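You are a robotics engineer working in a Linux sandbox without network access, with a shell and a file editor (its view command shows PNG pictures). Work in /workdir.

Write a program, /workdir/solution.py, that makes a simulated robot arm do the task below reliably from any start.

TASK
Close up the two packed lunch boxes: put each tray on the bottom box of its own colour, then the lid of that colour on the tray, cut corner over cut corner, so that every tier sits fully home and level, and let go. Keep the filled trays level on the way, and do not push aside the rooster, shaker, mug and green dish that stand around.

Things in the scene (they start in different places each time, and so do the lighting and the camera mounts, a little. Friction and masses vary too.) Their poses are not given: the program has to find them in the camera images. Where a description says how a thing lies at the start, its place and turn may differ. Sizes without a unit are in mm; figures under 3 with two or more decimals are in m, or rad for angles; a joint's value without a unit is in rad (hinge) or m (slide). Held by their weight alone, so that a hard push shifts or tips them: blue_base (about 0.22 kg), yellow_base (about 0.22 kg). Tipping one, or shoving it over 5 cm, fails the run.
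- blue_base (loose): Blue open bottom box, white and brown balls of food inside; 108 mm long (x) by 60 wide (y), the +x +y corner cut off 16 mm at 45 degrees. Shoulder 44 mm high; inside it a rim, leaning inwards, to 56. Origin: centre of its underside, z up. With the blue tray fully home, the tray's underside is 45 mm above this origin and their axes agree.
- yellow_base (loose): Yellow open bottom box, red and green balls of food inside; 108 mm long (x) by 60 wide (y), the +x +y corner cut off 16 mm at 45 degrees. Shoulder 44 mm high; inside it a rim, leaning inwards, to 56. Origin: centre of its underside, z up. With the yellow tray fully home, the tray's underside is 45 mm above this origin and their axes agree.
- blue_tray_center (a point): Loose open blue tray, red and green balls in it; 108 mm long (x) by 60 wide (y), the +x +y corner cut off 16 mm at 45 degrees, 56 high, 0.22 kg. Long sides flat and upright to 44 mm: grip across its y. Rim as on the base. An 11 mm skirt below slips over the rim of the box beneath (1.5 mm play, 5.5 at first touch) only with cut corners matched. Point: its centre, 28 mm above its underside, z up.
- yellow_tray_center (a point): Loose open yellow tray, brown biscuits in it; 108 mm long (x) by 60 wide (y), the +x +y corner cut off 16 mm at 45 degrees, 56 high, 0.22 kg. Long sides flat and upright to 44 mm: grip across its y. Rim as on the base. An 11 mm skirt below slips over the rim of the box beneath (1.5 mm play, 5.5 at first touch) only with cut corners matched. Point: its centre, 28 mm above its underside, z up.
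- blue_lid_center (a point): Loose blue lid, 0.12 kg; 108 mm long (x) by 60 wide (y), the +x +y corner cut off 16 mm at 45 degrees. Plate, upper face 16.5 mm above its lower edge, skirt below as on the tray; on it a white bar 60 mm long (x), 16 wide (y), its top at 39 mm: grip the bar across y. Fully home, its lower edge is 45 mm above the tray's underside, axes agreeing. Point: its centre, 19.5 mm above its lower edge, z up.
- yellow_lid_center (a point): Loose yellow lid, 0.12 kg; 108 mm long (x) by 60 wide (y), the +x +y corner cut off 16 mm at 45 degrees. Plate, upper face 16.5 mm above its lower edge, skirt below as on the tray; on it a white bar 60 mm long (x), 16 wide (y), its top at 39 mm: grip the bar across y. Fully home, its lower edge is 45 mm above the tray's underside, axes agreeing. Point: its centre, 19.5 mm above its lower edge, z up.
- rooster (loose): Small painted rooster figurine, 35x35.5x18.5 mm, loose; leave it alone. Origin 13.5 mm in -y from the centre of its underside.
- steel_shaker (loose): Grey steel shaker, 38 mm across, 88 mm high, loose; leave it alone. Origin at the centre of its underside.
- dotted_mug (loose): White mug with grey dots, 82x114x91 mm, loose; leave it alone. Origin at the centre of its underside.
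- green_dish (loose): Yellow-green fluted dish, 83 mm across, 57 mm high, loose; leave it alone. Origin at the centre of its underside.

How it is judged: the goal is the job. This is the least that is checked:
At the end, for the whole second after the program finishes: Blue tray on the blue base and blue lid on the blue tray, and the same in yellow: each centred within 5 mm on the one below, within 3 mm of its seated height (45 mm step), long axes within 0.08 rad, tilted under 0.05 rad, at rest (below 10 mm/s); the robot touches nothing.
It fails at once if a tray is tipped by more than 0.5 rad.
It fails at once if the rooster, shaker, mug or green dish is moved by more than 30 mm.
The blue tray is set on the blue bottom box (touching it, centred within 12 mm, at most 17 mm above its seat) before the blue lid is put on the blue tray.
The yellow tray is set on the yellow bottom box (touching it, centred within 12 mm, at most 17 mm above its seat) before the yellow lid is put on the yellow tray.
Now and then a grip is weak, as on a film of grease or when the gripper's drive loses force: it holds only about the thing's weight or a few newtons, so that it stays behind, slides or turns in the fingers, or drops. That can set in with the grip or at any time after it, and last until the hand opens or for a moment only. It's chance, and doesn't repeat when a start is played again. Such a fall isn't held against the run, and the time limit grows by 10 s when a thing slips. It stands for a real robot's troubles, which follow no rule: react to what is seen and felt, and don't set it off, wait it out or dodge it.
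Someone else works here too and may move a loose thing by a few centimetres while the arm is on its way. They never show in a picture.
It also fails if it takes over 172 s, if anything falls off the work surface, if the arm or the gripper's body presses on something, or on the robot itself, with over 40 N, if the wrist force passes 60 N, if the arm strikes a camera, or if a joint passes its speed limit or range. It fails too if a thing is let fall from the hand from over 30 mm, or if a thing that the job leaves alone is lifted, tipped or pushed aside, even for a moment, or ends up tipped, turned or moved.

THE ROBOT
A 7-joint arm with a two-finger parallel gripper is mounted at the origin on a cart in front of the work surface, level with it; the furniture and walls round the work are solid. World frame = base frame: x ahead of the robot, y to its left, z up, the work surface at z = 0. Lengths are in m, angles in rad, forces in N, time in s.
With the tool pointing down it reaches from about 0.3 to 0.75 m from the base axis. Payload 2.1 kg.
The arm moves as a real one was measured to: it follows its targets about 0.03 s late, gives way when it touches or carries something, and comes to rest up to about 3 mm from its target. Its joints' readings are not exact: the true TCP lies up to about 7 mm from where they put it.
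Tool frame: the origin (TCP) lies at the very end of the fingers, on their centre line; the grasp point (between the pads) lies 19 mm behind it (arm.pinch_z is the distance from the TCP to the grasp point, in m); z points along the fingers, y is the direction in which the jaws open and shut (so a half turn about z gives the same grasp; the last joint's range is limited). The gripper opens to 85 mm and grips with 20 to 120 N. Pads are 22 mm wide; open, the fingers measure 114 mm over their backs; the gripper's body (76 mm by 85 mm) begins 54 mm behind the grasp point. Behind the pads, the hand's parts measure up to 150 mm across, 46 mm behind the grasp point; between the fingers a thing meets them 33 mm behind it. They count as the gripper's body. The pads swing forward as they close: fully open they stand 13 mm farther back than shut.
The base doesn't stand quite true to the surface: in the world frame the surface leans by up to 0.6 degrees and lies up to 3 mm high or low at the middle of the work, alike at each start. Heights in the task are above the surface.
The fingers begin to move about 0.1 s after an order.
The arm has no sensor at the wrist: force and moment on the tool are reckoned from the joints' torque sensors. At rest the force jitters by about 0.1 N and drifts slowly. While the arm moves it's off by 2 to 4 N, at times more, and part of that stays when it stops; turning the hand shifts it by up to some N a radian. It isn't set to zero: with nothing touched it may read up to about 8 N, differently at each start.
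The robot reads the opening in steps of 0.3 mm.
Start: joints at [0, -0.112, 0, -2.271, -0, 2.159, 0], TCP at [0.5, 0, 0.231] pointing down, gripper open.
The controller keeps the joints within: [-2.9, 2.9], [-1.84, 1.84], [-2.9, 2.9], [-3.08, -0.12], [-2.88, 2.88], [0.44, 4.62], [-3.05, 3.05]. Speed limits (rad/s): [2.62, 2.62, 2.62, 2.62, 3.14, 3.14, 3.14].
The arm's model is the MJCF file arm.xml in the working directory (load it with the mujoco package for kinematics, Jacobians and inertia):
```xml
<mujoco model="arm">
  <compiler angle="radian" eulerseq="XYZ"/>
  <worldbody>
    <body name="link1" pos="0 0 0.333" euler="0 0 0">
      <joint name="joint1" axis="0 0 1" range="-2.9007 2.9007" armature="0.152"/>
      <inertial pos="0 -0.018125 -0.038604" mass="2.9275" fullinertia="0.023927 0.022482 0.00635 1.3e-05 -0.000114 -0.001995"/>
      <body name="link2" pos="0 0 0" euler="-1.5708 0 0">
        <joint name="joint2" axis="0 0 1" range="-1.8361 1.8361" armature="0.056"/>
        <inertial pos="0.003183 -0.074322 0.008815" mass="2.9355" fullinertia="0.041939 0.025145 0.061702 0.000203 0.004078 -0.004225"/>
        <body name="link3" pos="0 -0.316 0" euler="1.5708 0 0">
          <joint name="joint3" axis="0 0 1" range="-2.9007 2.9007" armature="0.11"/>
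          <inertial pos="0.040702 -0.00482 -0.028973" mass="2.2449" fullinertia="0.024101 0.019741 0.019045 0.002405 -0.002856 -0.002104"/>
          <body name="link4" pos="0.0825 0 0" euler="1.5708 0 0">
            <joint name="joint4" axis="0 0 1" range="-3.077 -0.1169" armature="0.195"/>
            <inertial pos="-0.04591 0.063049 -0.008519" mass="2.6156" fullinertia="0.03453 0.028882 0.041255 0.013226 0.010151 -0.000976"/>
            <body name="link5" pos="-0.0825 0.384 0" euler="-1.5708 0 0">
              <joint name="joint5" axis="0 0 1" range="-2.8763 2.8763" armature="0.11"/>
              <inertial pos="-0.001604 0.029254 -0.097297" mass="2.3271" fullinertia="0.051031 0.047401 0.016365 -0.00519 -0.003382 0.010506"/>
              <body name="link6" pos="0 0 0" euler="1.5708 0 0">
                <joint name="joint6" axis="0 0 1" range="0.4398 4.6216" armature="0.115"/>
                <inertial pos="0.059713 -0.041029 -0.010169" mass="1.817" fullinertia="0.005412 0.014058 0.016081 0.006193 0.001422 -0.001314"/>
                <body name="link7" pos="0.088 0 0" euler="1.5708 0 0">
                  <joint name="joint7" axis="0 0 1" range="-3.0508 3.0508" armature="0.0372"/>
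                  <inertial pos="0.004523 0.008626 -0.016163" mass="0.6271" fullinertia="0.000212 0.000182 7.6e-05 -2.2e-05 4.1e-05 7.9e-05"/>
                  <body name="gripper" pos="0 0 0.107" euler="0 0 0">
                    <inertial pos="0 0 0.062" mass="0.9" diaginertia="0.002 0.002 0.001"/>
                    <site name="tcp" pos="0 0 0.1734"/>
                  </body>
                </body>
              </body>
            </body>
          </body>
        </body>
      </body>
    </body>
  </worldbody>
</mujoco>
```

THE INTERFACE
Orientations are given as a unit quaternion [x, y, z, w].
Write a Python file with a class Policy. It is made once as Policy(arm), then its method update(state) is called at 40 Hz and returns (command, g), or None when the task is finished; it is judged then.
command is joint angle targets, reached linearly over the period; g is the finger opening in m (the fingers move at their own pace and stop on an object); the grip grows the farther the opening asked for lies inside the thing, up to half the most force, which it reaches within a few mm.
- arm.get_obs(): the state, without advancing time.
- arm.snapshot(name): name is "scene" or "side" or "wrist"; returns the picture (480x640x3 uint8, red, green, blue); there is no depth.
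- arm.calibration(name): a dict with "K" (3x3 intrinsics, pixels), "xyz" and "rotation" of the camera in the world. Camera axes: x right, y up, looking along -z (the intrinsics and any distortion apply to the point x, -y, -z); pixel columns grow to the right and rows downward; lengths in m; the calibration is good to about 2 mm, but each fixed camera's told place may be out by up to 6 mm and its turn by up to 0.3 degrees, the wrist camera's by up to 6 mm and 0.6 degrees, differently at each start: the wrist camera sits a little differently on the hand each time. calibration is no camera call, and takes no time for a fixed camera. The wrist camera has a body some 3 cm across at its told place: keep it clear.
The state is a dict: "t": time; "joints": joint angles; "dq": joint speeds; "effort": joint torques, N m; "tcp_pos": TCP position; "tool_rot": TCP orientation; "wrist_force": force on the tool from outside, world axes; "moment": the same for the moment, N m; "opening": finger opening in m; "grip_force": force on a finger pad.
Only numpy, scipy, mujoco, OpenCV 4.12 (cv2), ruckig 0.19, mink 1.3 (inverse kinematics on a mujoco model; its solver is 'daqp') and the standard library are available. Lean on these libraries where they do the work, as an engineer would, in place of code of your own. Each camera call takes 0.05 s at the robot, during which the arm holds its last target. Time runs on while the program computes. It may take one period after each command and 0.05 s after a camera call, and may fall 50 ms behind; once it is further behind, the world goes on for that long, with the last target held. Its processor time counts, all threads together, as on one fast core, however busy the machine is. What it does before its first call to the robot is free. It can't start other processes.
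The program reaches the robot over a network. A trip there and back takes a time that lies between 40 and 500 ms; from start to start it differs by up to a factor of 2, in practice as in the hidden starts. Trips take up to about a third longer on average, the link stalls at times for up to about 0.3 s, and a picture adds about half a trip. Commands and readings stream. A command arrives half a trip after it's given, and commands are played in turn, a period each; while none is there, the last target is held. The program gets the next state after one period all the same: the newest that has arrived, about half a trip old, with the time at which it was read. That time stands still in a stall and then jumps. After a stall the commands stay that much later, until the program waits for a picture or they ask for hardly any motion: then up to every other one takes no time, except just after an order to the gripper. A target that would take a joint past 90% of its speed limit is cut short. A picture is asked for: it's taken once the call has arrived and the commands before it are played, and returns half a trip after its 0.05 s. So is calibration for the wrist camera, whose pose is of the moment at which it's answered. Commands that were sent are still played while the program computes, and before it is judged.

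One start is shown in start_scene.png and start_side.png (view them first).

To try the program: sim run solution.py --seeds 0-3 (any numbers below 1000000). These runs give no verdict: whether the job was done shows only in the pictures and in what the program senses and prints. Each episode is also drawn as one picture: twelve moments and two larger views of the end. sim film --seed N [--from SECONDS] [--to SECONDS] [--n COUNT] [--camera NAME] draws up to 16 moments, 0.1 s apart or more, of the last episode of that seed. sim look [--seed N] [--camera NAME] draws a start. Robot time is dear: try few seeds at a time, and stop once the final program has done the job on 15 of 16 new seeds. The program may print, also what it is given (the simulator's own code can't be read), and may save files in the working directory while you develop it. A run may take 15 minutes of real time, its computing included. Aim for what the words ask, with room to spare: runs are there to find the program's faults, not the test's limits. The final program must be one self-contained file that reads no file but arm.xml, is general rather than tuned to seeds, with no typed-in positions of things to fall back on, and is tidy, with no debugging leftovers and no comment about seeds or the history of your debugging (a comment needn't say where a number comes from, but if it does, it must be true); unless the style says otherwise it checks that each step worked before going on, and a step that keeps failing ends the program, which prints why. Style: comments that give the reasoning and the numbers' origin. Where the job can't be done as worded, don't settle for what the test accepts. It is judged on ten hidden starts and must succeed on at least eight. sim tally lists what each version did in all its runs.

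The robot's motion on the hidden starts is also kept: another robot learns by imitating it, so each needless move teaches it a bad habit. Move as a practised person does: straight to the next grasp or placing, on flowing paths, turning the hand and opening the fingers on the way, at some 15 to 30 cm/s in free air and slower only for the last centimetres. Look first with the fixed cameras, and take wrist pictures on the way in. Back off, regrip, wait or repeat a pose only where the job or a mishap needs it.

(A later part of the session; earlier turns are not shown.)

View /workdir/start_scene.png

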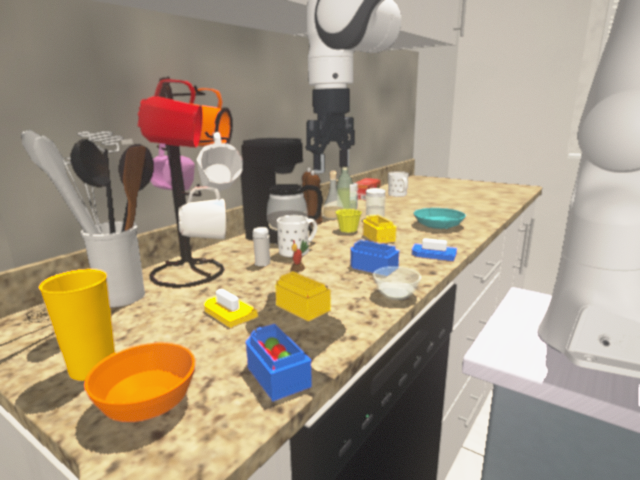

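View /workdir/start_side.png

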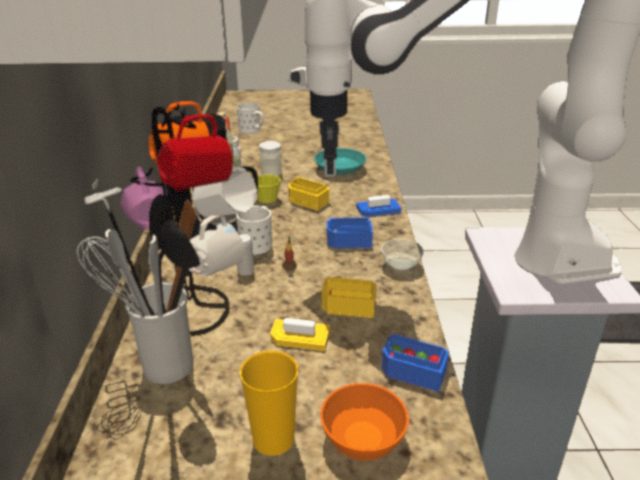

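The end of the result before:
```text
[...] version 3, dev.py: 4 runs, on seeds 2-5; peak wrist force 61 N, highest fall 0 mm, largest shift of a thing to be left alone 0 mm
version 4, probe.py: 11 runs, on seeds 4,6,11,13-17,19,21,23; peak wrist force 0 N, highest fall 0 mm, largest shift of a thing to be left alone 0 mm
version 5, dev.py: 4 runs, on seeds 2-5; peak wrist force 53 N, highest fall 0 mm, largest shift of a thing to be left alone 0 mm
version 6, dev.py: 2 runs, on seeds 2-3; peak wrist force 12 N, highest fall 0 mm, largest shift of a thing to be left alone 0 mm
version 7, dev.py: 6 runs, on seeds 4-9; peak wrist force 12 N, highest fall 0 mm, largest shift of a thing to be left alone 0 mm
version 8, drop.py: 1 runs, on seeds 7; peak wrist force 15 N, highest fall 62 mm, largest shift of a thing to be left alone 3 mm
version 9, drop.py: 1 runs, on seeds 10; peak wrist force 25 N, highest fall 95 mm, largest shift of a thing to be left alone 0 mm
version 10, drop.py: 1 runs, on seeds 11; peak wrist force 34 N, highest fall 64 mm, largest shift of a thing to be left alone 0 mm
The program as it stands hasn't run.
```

```bash
cd /workdir && sed -n 286,586p solution.py
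```

```bash
cd /workdir && cat offline.py t9.py show.py; ls looks | head -20; ls looks | wc -l; ls pics | head -30; sim --help
```

```text
        # The tint is not linear across an edge; the mix of the raw colours is.
        rgb = lookup(self.rgb, edge[:, None] + np.linspace(-2.5, 2.5, 11)[:, None] * normal[:, None])
        rgb -= rgb[:, -1:].copy()
        share = np.sum(rgb * rgb[:, :1], -1) / (np.sum(rgb[:, :1] ** 2, -1) + 1)
        return s[best] + np.clip(np.trapezoid(np.clip(share, 0, 1), dx=0.5) - 2.5, -1.5, 1.5), found

    def fit(self, shape, colour, start, spread):
        """Pulls the outline onto the colour edges by reweighted Gauss-Newton steps.

        spread is how far the pose may be off: 3 shifts and 3 turns, in its own axes.
        """
        prior = np.diag(np.asarray(spread) ** -2.0)
        nudges = np.array([pose(d[:3], d[3:]) for d in np.eye(6) * 1e-4])
        change, T = np.zeros(6), start
        for reach in (14, 10, 6, 3, 3):
            uv, normal, length = self.outline(shape, shape.fine, T)
            keep = (length > 0.5) & (lookup(self.clear, uv) > 0.99)
            uv, normal = uv[keep], normal[keep]
            offset, found = self.edge_offsets(colour, uv, normal, reach)
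            if found.sum() < 8:
                return Fit(start)
            J = np.sum((self.project(T @ nudges, shape.fine[0][keep]) - uv) * normal, -1).T / 1e-4
            step = np.zeros(6)
            for scale in (reach, reach / 2, reach / 4):
                weighted = J.T * found / (1 + ((offset - J @ step) / scale) ** 2) ** 2
                step = np.linalg.solve(weighted @ J + prior, weighted @ offset - prior @ change)
            change += step
            T = start @ pose(change[:3], change[3:])
        matched = length[keep][found & (np.abs(offset - J @ step) < 1.5)].sum()
        return Fit(T, matched / length[keep].sum(), matched / length.sum())

    def patch(self, T, half_length, half_width, z):
        """Pixels of a level rectangle in a thing's frame, without the hidden ones."""
        x, y = np.meshgrid(np.linspace(-half_length, half_length, 21), np.linspace(-half_width, half_width, 9))
        uv = self.project(T, np.c_[x.ravel(), y.ravel(), np.full(x.size, z)])
        return uv[lookup(self.clear, uv) > 0.5]

    def has_red_or_green(self, T):
        """Looks into a box. Brown food, unlike red, has g well over b."""
        r, g, b = lookup(self.rgb, self.patch(T, 0.04, 0.018, 0.05)).T
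        red = (r > 1.8 * g) & (r > 1.8 * b) & (r - g > 3 * (g - b) + 25)
        return np.sum(red | (g > 1.2 * np.maximum(r, b) + 5)) >= 5

    def shows(self, thing, T):
        """Is what lies at T, seen from above, this very thing, the right way up?"""
        if thing.kind == "lid":
            rgb = lookup(self.rgb, self.patch(T, 0.025, 0.004, LID_HEIGHT))
            return np.sum(rgb.min(1) > 0.6 * rgb.max(1)) > 0.7 * len(rgb)      # the white bar
        food = lookup(self.tint(thing.colour), self.patch(T, 0.04, 0.018, 0.05)) < 0.5
        return food.sum() > 0.1 * len(food) and self.has_red_or_green(T) == thing.colourful

    def warmth(self, T):
        """(r - g) / (g - b) of the yellow pixels at T, leaving out sunlit ones, whose red clips."""
        uv = np.vstack([self.patch(T, 0.04, 0.02, z) for z in (0.005, 0.03)])
        r, g, b = lookup(self.rgb, uv).T
        yellow = (lookup(self.tint("yellow"), uv) > 0.9) & (g <= r) & (r < 165)
        return ((r - g) / np.maximum(g - b, 1))[yellow]


# The part of the counter that is searched: from the near limit of reach to 6 cm short
# of the tall kitchenware along the wall (triangulated from the fixed cameras).
WORKSPACE = pose_grid(np.arange(0.29, 0.631, 0.01), np.arange(-0.44, 0.441, 0.01), 0.0, 12)


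def likeliest(views, shape, colour):
    """(score, pose) of the best match on the counter. A clear view adds about 0.8."""
    total = 0
    for view in views:
        score = view.contrast(shape, colour, WORKSPACE)
        # The cameras may disagree by a grid step, so each may use a neighbouring cell.
        total = total + 0.8 * maximum_filter(score, (3, 3, 1)) + 0.2 * score
    while True:
        T = WORKSPACE[np.unravel_index(total.argmax(), total.shape)]
        # The green dish passes for yellow. In sample pictures it scored up to 1.3, with
        # a warmth mostly under 0.12 against the boxes' 0.16 to 0.35.
        warmth = np.concatenate([view.warmth(T) for view in views])
        if not (colour == "yellow" and 0.3 < total.max() < 1.5 and len(warmth) > 100 and np.median(warmth) < 0.14):
            return total.max(), T
        total[apart(WORKSPACE, T) < 0.04] = 0


def fit_either_way(view, shape, colour, start, spread):
    """Tries the cut corner at both ends; the wrong one loses about 15% of the outline."""
    fit = view.fit(shape, colour, start, spread)
    fits = [view.fit(shape, colour, T, spread) for T in (fit.pose, fit.pose @ HALF_TURN)]
    return max(fits, key=lambda fit: fit.quality)


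def locate(view, shape, colour, near):
    """Finds a level thing within 6 cm of where it was, at about the same height."""
    steps = np.arange(-0.056, 0.057, 0.008)
    grid = pose_grid(near[0, 3] + steps, near[1, 3] + steps, near[2, 3], 16).reshape(-1, 4, 4)
    best = grid[view.contrast(shape, colour, grid).argmax()]
    fit = fit_either_way(view, shape, colour, best, (0.05, 0.05, 0.005, 0.005, 0.005, 0.3))
    # From above, a taller thing looks like a lower one held nearer.
    return fit if abs(fit.pose[2, 3] - near[2, 3]) < 0.014 else Fit(near)


def locate_astray(view, masked, thing, alike):
    """Finds a fallen thing, which may have bounced away, lean, or lie on another.

    alike are the other things of its colour; masked is the view without them.
    """
    steps = np.arange(-0.11, 0.111, 0.011)
    leans = [pose(rotvec=(x, y, 0)) for x, y in ((0, 0), (0.35, 0), (-0.35, 0), (0, 0.35), (0, -0.35))]
    fits = []
    for z in np.arange(0, 0.12, 0.027):
        grid = pose_grid(thing.pose[0, 3] + steps, thing.pose[1, 3] + steps, z, 12).reshape(-1, 4, 4)
        for other in alike:
            if z < other.pose[2, 3] + 0.04:
                grid = grid[apart(grid, other.pose) > 0.04]
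        for lean in leans:
            poses = grid @ lean
            best = poses[view.contrast(thing.shape, thing.colour, poses).argmax()]
            fits.append(fit_either_way(masked, thing.shape, thing.colour, best, (0.05,) * 3 + (0.2,) * 3))
    return max(fits, key=lambda fit: fit.quality + fit.cover)


def corrected_mount(image, K, mount, opening):
    """Removes the wrist camera's mounting error (up to 6 mm) using the open finger tips.

    Each black pad shows its near tip corner as its top row, and the middle of its
    tip as its inner edge some 20 pixels lower. Both are at known places in the hand.
    """
    view = View(image, K, mount)
    tips = np.array([[x, side * opening / 2, OPEN_PAD_SETBACK]
                     for side in (-1, 1) for x in (-PAD_WIDTH / 2, 0)])
    seen = []
    for inner, (u, v) in zip((-1, 0), np.round(view.project(np.eye(4), tips[::2])).astype(int)):
        patch = cv2.GaussianBlur(image[v - 35:v + 65, u - 35:u + 36], (3, 3), 0).max(2)
        dark = (patch < np.percentile(patch, 5) + 22).astype(np.uint8)
        _, labels, stats, _ = cv2.connectedComponentsWithStats(
            cv2.morphologyEx(dark, cv2.MORPH_OPEN, np.ones((5, 5))))
        pad = labels == stats[1:, cv2.CC_STAT_AREA].argmax() + 1
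        top = pad.any(1).argmax()
        edge = [np.flatnonzero(row)[inner] for row in pad[top + 12:top + 30] if row.any()]
        if not edge:
            return mount
        seen += [v - 35 + top - 1, u - 35 + np.median(edge) + (1 if inner else -1)]
    result = least_squares(
        lambda shift: view.project(pose(-shift), tips)[[0, 1, 2, 3], [1, 0, 1, 0]] - seen, np.zeros(3))
    plausible = np.abs(result.x).max() < 0.010 and np.abs(result.fun).max() < 3
    return pose(result.x) @ mount if plausible else mount


# -------------------------------------------------------------------- motion

class Robot:
    """Streams smoothed hand paths and takes pictures. Its generators yield once a period."""

    def __init__(self, arm):
        model = mujoco.MjModel.from_xml_path("arm.xml")
        self.config = mink.Configuration(model)
        self.reach = mink.FrameTask("tcp", "site", position_cost=1.0, orientation_cost=0.5)
        # The spare degree of freedom keeps the elbow upright.
        self.elbow = mink.PostureTask(model, cost=[0, 0, 0.02, 0, 0, 0, 0])
        self.elbow.set_target(np.zeros(7))
        self.limits = [mink.ConfigurationLimit(model, min_distance_from_limits=0.03)]
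        self.arm, self.state = arm, arm.get_obs()
        self.config.update(self.state["joints"])
        self.gap = 0.085
        self.goal = waypoint(self.hand())
        self.halt()
        self.K = self.mount = None

    def hand(self):
        return z_flipped(self.state["tcp_pos"], self.state["tool_rot"])

    def halt(self):
        """Forgets the motion still in the smoothing filter."""
        self.recent = deque([self.goal] * len(SMOOTHING), len(SMOOTHING))

    def brake(self):
        """Stops smoothly at the present target instead of at the end of the smoothing."""
        self.recent.append(self.goal)

    def aim_at(self, point):
        self.recent.append(point)
        self.goal = SMOOTHING @ np.array(self.recent)
        self.reach.set_target(mink.SE3.from_matrix(pose_of(self.goal) @ UPSIDE_DOWN))
        for _ in range(2):
            speed = mink.solve_ik(self.config, [self.reach, self.elbow], DT, "daqp", 1e-6, limits=self.limits)
            self.config.integrate_inplace(speed, DT)

    def move(self, *legs, linger=SETTLE, until=lambda: False):
        """Runs through (waypoint, speed) legs, then lingers. True if `until` cut it short."""
        points, times = [self.recent[-1]], [0.0]
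        for point, speed in legs:
            step = point - points[-1]
            # A turn of 1 rad counts as 0.2 m: 1.4 rad/s at most, under half the wrist's limit.
            times.append(times[-1] + max(np.linalg.norm(step[:3]), 0.2 * np.linalg.norm(step[3:])) / speed)
            points.append(point)
        clock = DT * np.arange(1, (times[-1] + linger) / DT + 1)
        for point in np.array([np.interp(clock, times, axis) for axis in np.transpose(points)]).T:
            self.aim_at(point)
            yield
            if until():
                return True
        return False

    def wait(self, seconds, until=lambda: False):
        return (yield from self.move(linger=seconds, until=until))

    def come_to_rest(self):
        """Waits until the readings show rest: a stall of the link sets the arm ringing,
        which would put a picture out by up to 4 mm (measured)."""
        moving_at = self.state["t"]

        def still():
            nonlocal moving_at
            off = np.linalg.norm(self.state["tcp_pos"] - self.recent[-1][:3])
            if off > 0.005 or np.abs(self.state["dq"]).max() > 0.025:
                moving_at = self.state["t"]
            return self.state["t"] - moving_at > 0.07

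        yield from self.wait(SETTLE)
        yield from self.wait(1.0, until=still)

    def route(self, point, height):
        """Legs up to a safe height if below it, across, and down to the waypoint."""
        here = self.recent[-1]
        return [(at_height(here, max(here[2], height)), CLIMB_SPEED),
                (at_height(point, max(point[2], height)), FREE_SPEED), (point, CLIMB_SPEED)]

    def descend(self, legs, linger, until=lambda: False):
        """Moves down until something pushes back. True if it did."""
        free = self.state["wrist_force"][2]

        def touched():
            return self.state["wrist_force"][2] - free > TOUCH_FORCE

        yield from self.move(*legs, linger=linger, until=lambda: touched() or until())
        if touched():
            # Aim 1 mm below where the hand was stopped: that leaves a few newtons.
            self.halt()
            self.recent.append(at_height(self.goal, max(self.goal[2], self.state["tcp_pos"][2] - 0.001)))
        return touched()

    def fixed_views(self):
        views = []
        for name in ("scene", "side"):
            told = self.arm.calibration(name)
            views.append(View(self.arm.snapshot(name), told["K"], z_flipped(told["xyz"], told["rotation"])))
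        return views

    def wrist_view(self):
        """A wrist picture with the gripper masked out. The arm must be at rest."""
        image = self.arm.snapshot("wrist")
        self.state = self.arm.get_obs()
        hand, opening = self.hand(), self.state["opening"]
        if self.mount is None:
            told = self.arm.calibration("wrist")
            self.K = told["K"]
            self.mount = corrected_mount(
                image, self.K, inv(hand) @ z_flipped(told["xyz"], told["rotation"]), opening)
        view = View(image, self.K, hand @ self.mount)
        # The black linkage shows only below row 270; the grey pad sides go by their size.
        dark = (cv2.blur(image, (3, 3)).max(2) < 45).astype(np.uint8)
        dark[:270] = 0
        block = np.ones((7, 7))
        view.clear -= cv2.dilate(cv2.morphologyEx(dark, cv2.MORPH_OPEN, block), block)
        setback = OPEN_PAD_SETBACK * (opening / 0.085) ** 2
        for side in (-1, 1):
            view = view.without(hand, np.array([[x, side * (opening / 2 + y), setback + z]
                                                for x in (-0.011, 0.011) for y in (0, 0.010) for z in (0, 0.04)]))
        return view


# ----------------------------------------------------------------------- job

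class Policy:
    def __init__(self, arm):
        self.robot = Robot(arm)
        self.things = {}
        self.job = self.close_boxes()

    def update(self, state):
        self.robot.state = state
        try:
            next(self.job)
        except StopIteration:
            print("Both lunch boxes are closed.")
            return None
        except Failure as why:
            print(f"Stopped: {why}.")
            return None
        return self.robot.config.q, self.robot.gap

    def close_boxes(self):
        robot = self.robot
        self.survey()
        # Trays first, so that the tall loads never have to cross a closed box; of
        # each pair the nearer first.
        for kind, below in (("tray", "base"), ("lid", "tray")):
            hand = robot.hand()
            for colour in sorted(("blue", "yellow"), key=lambda c: apart(self.things[c, kind].pose, hand)):
                yield from self.stack(self.things[colour, kind], self.things[colour, below])
        yield from robot.move((at_height(robot.goal, self.safe_height() + 0.01), CLIMB_SPEED))

    def survey(self):
        """Finds all six things from the start pose."""
```

```text
import pickle,glob,sys,time,numpy as np
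import solution as S
np.set_printoptions(precision=3,suppress=True,linewidth=200)
class Fake:
    def __init__(s,L): s.L=L
    def get_obs(s): return s.L['pics'][2][2]
    def calibration(s,n): return s.L['cal'][n]
    def snapshot(s,n): return [p[1] for p in s.L['pics'][:3] if p[0]==n][0]
if __name__=='__main__':
  for f in sorted(glob.glob('data/r*'))[int(sys.argv[1]):]:
    L=pickle.load(open(f,'rb')); P=S.Policy(Fake(L)); t=time.process_time(); P.survey(); print(f,round(time.process_time()-t,2),*[S.waypoint(t.pose)[[0,1,3]] for t in P.things.values()])
from offline import *
import cv2
from mont import mont
ims=[];sc=[]
ol=S.likeliest
def l2(*a):
    r=ol(*a); sc.append(r[0]); return r
S.likeliest=l2
for f in sorted(glob.glob('data/r*')):
    L=pickle.load(open(f,'rb')); P=S.Policy(Fake(L)); t=time.process_time(); P.survey(); print(f[-9:],round(time.process_time()-t,2),*[S.waypoint(t.pose)[[0,1,3]].round(2) for t in P.things.values()])
    V=P.robot.fixed_views()+[P.robot.wrist_view()]
    print('     ',[round(float(x),2) for x in sc],[bool(t.sure) for t in P.things.values()]); sc.clear()
    for v,(y0,x0) in zip(V,((150,130),(150,190))):
        im=v.rgb[...,::-1].astype(np.uint8).copy()
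        for t in P.things.values(): cv2.polylines(im,[cv2.convexHull(np.round(v.project(t.pose,t.shape.corners)*16).astype(np.int32))],True,dict(base=(255,255,255),tray=(255,0,255),lid=(0,0,0))[t.kind],1,cv2.LINE_AA,4)
        ims.append(im[y0:y0+280,x0:x0+340])
mont(ims,6,'m1.png',1)
import pickle,glob,sys,cv2,numpy as np
from mont import mont
import solution as S
def load(key): return pickle.load(open([f for f in sorted(glob.glob('data/r*')) if key in f][-1],'rb'))
def pic(L,i,fits=True):
    n,im,o,k=L['pics'][i]; im=im[...,::-1].copy()
    F=[f for f in L.get('fits',[]) if f[0]==i]
    if F and fits and n=='wrist':
        seen=[]
        for f in sorted(F,key=lambda f:-f[4]-f[5]):
            if any(S.apart(f[2],T)<.05 for T in seen): continue
            seen.append(f[2]); v=S.View(im[:1,:1],L['cal']['wrist']['K'],f[3])
            cv2.polylines(im,[cv2.convexHull(np.round(v.project(f[2],f[1])*16).astype(np.int32))],True,(255,0,255),1,cv2.LINE_AA,4)
    cv2.putText(im,f"{i} {n} t={o['t']:.1f}",(5,470),0,.8,(255,255,255),2); return im
if __name__=='__main__':
    ims=[]
    for a in sys.argv[1:]:
        key,_,idx=a.partition(':'); L=load(key)
        ims+=[pic(L,i) for i in (eval('['+idx+']') if idx else range(2,len(L['pics'])))]
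    mont(ims,3 if len(ims)<=9 else 4,'m1.png',1 if len(ims)<=9 else .78)
side_0.png
side_1.png
side_10.png
side_11.png
side_12.png
side_13.png
side_14.png
side_15.png
side_16.png
side_17.png
side_18.png
side_19.png
side_2.png
side_20.png
side_21.png
side_22.png
side_23.png
side_24.png
side_25.png
side_26.png
120
film_22_2.png
film_22_3.png
film_22_4.png
film_22_5.png
film_24_2.png
film_24_3.png
film_2_0.png
film_2_1.png
film_30_4.png
film_30_5.png
film_30_6.png
film_30_7.png
film_30_8.png
film_30_9.png
film_31_7.png
film_32_10.png
film_33_11.png
film_3_1.png
film_7_2.png
film_7_3.png
film_7_4.png
film_7_5.png
look_1.png
look_2.png
look_3.png
look_4.png
part_0_7.png
usage: sim [-h] {run,look,film,tally} ...

positional arguments:
  {run,look,film,tally}

options:
  -h, --help            show this help message and exit
```

```bash
cd /workdir && cat mont.py; ls looks | sed 's/_.*//' | sort | uniq -c; python -c "
import cv2
from mont import mont
ims=[]
for s in (23,26,28,29,48,53,54,61,67):
    im=cv2.imread(f'looks/side_{s}.png'); print(im.shape)
    im=cv2.resize(im[150:430,190:530],None,fx=1.8,fy=1.8,interpolation=cv2.INTER_CUBIC); cv2.putText(im,str(s),(5,25),0,.9,(0,0,255),2); ims.append(im)
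mont(ims,3,'m1.png',1)
"
```

View /workdir/m1.png

```text
import cv2,numpy as np
def mont(ims,cols,out,scale=1):
    ims=[cv2.resize(i,None,fx=scale,fy=scale,interpolation=cv2.INTER_AREA if scale<1 else cv2.INTER_CUBIC) for i in ims]
    while len(ims)%cols: ims.append(ims[0]*0)
    cv2.imwrite(out,np.vstack([np.hstack(ims[i:i+cols]) for i in range(0,len(ims),cols)]))
     72 side
     48 wrist
(480, 640, 3)
(480, 640, 3)
(480, 640, 3)
(480, 640, 3)
(480, 640, 3)
(480, 640, 3)
(480, 640, 3)
(480, 640, 3)
(480, 640, 3)
```

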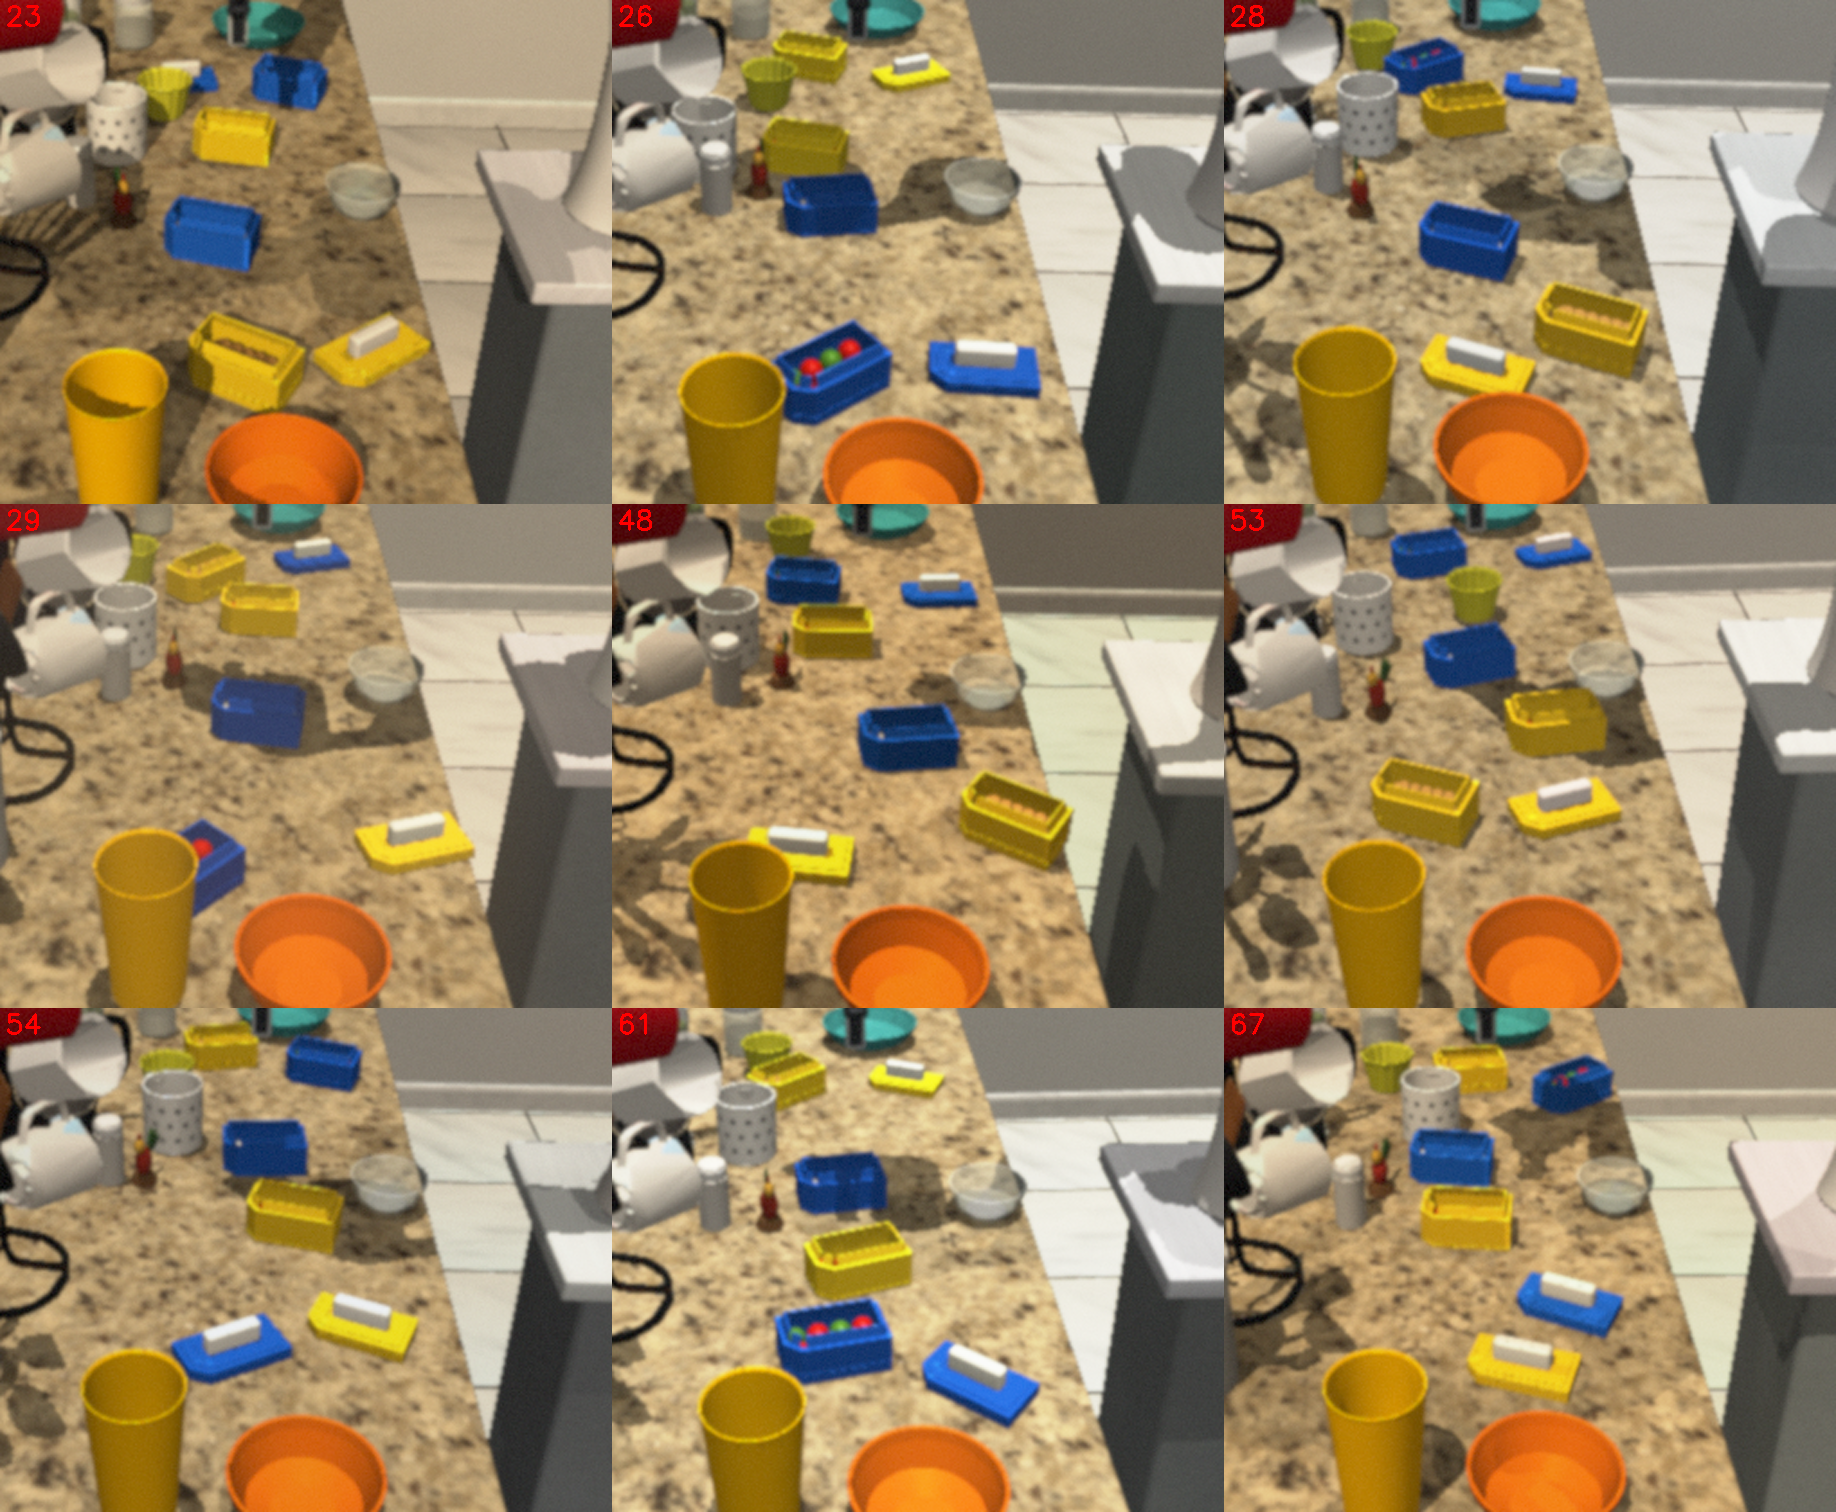

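```bash
cd /workdir && for s in 23 26 28 29 48 53 54 61 67; do o=$(sim look --seed $s --camera scene); f=$(echo "$o" | grep -o '[^ ]*\.png' | head -1); cp $f looks/scene_$s.png; done; echo "$o"; python -c "
import cv2
from mont import mont
ims=[]
for s in (23,26,28,29,48,53,54,61,67):
    im=cv2.imread(f'looks/scene_{s}.png')
    im=cv2.resize(im[150:430,130:470],None,fx=1.8,fy=1.8,interpolation=cv2.INTER_CUBIC); cv2.putText(im,str(s),(5,25),0,.9,(0,0,255),2); ims.append(im)
mont(ims,3,'m1.png',1)
"
```

View /workdir/m1.png

```text
picture: /workdir/pics/look_133.png
```

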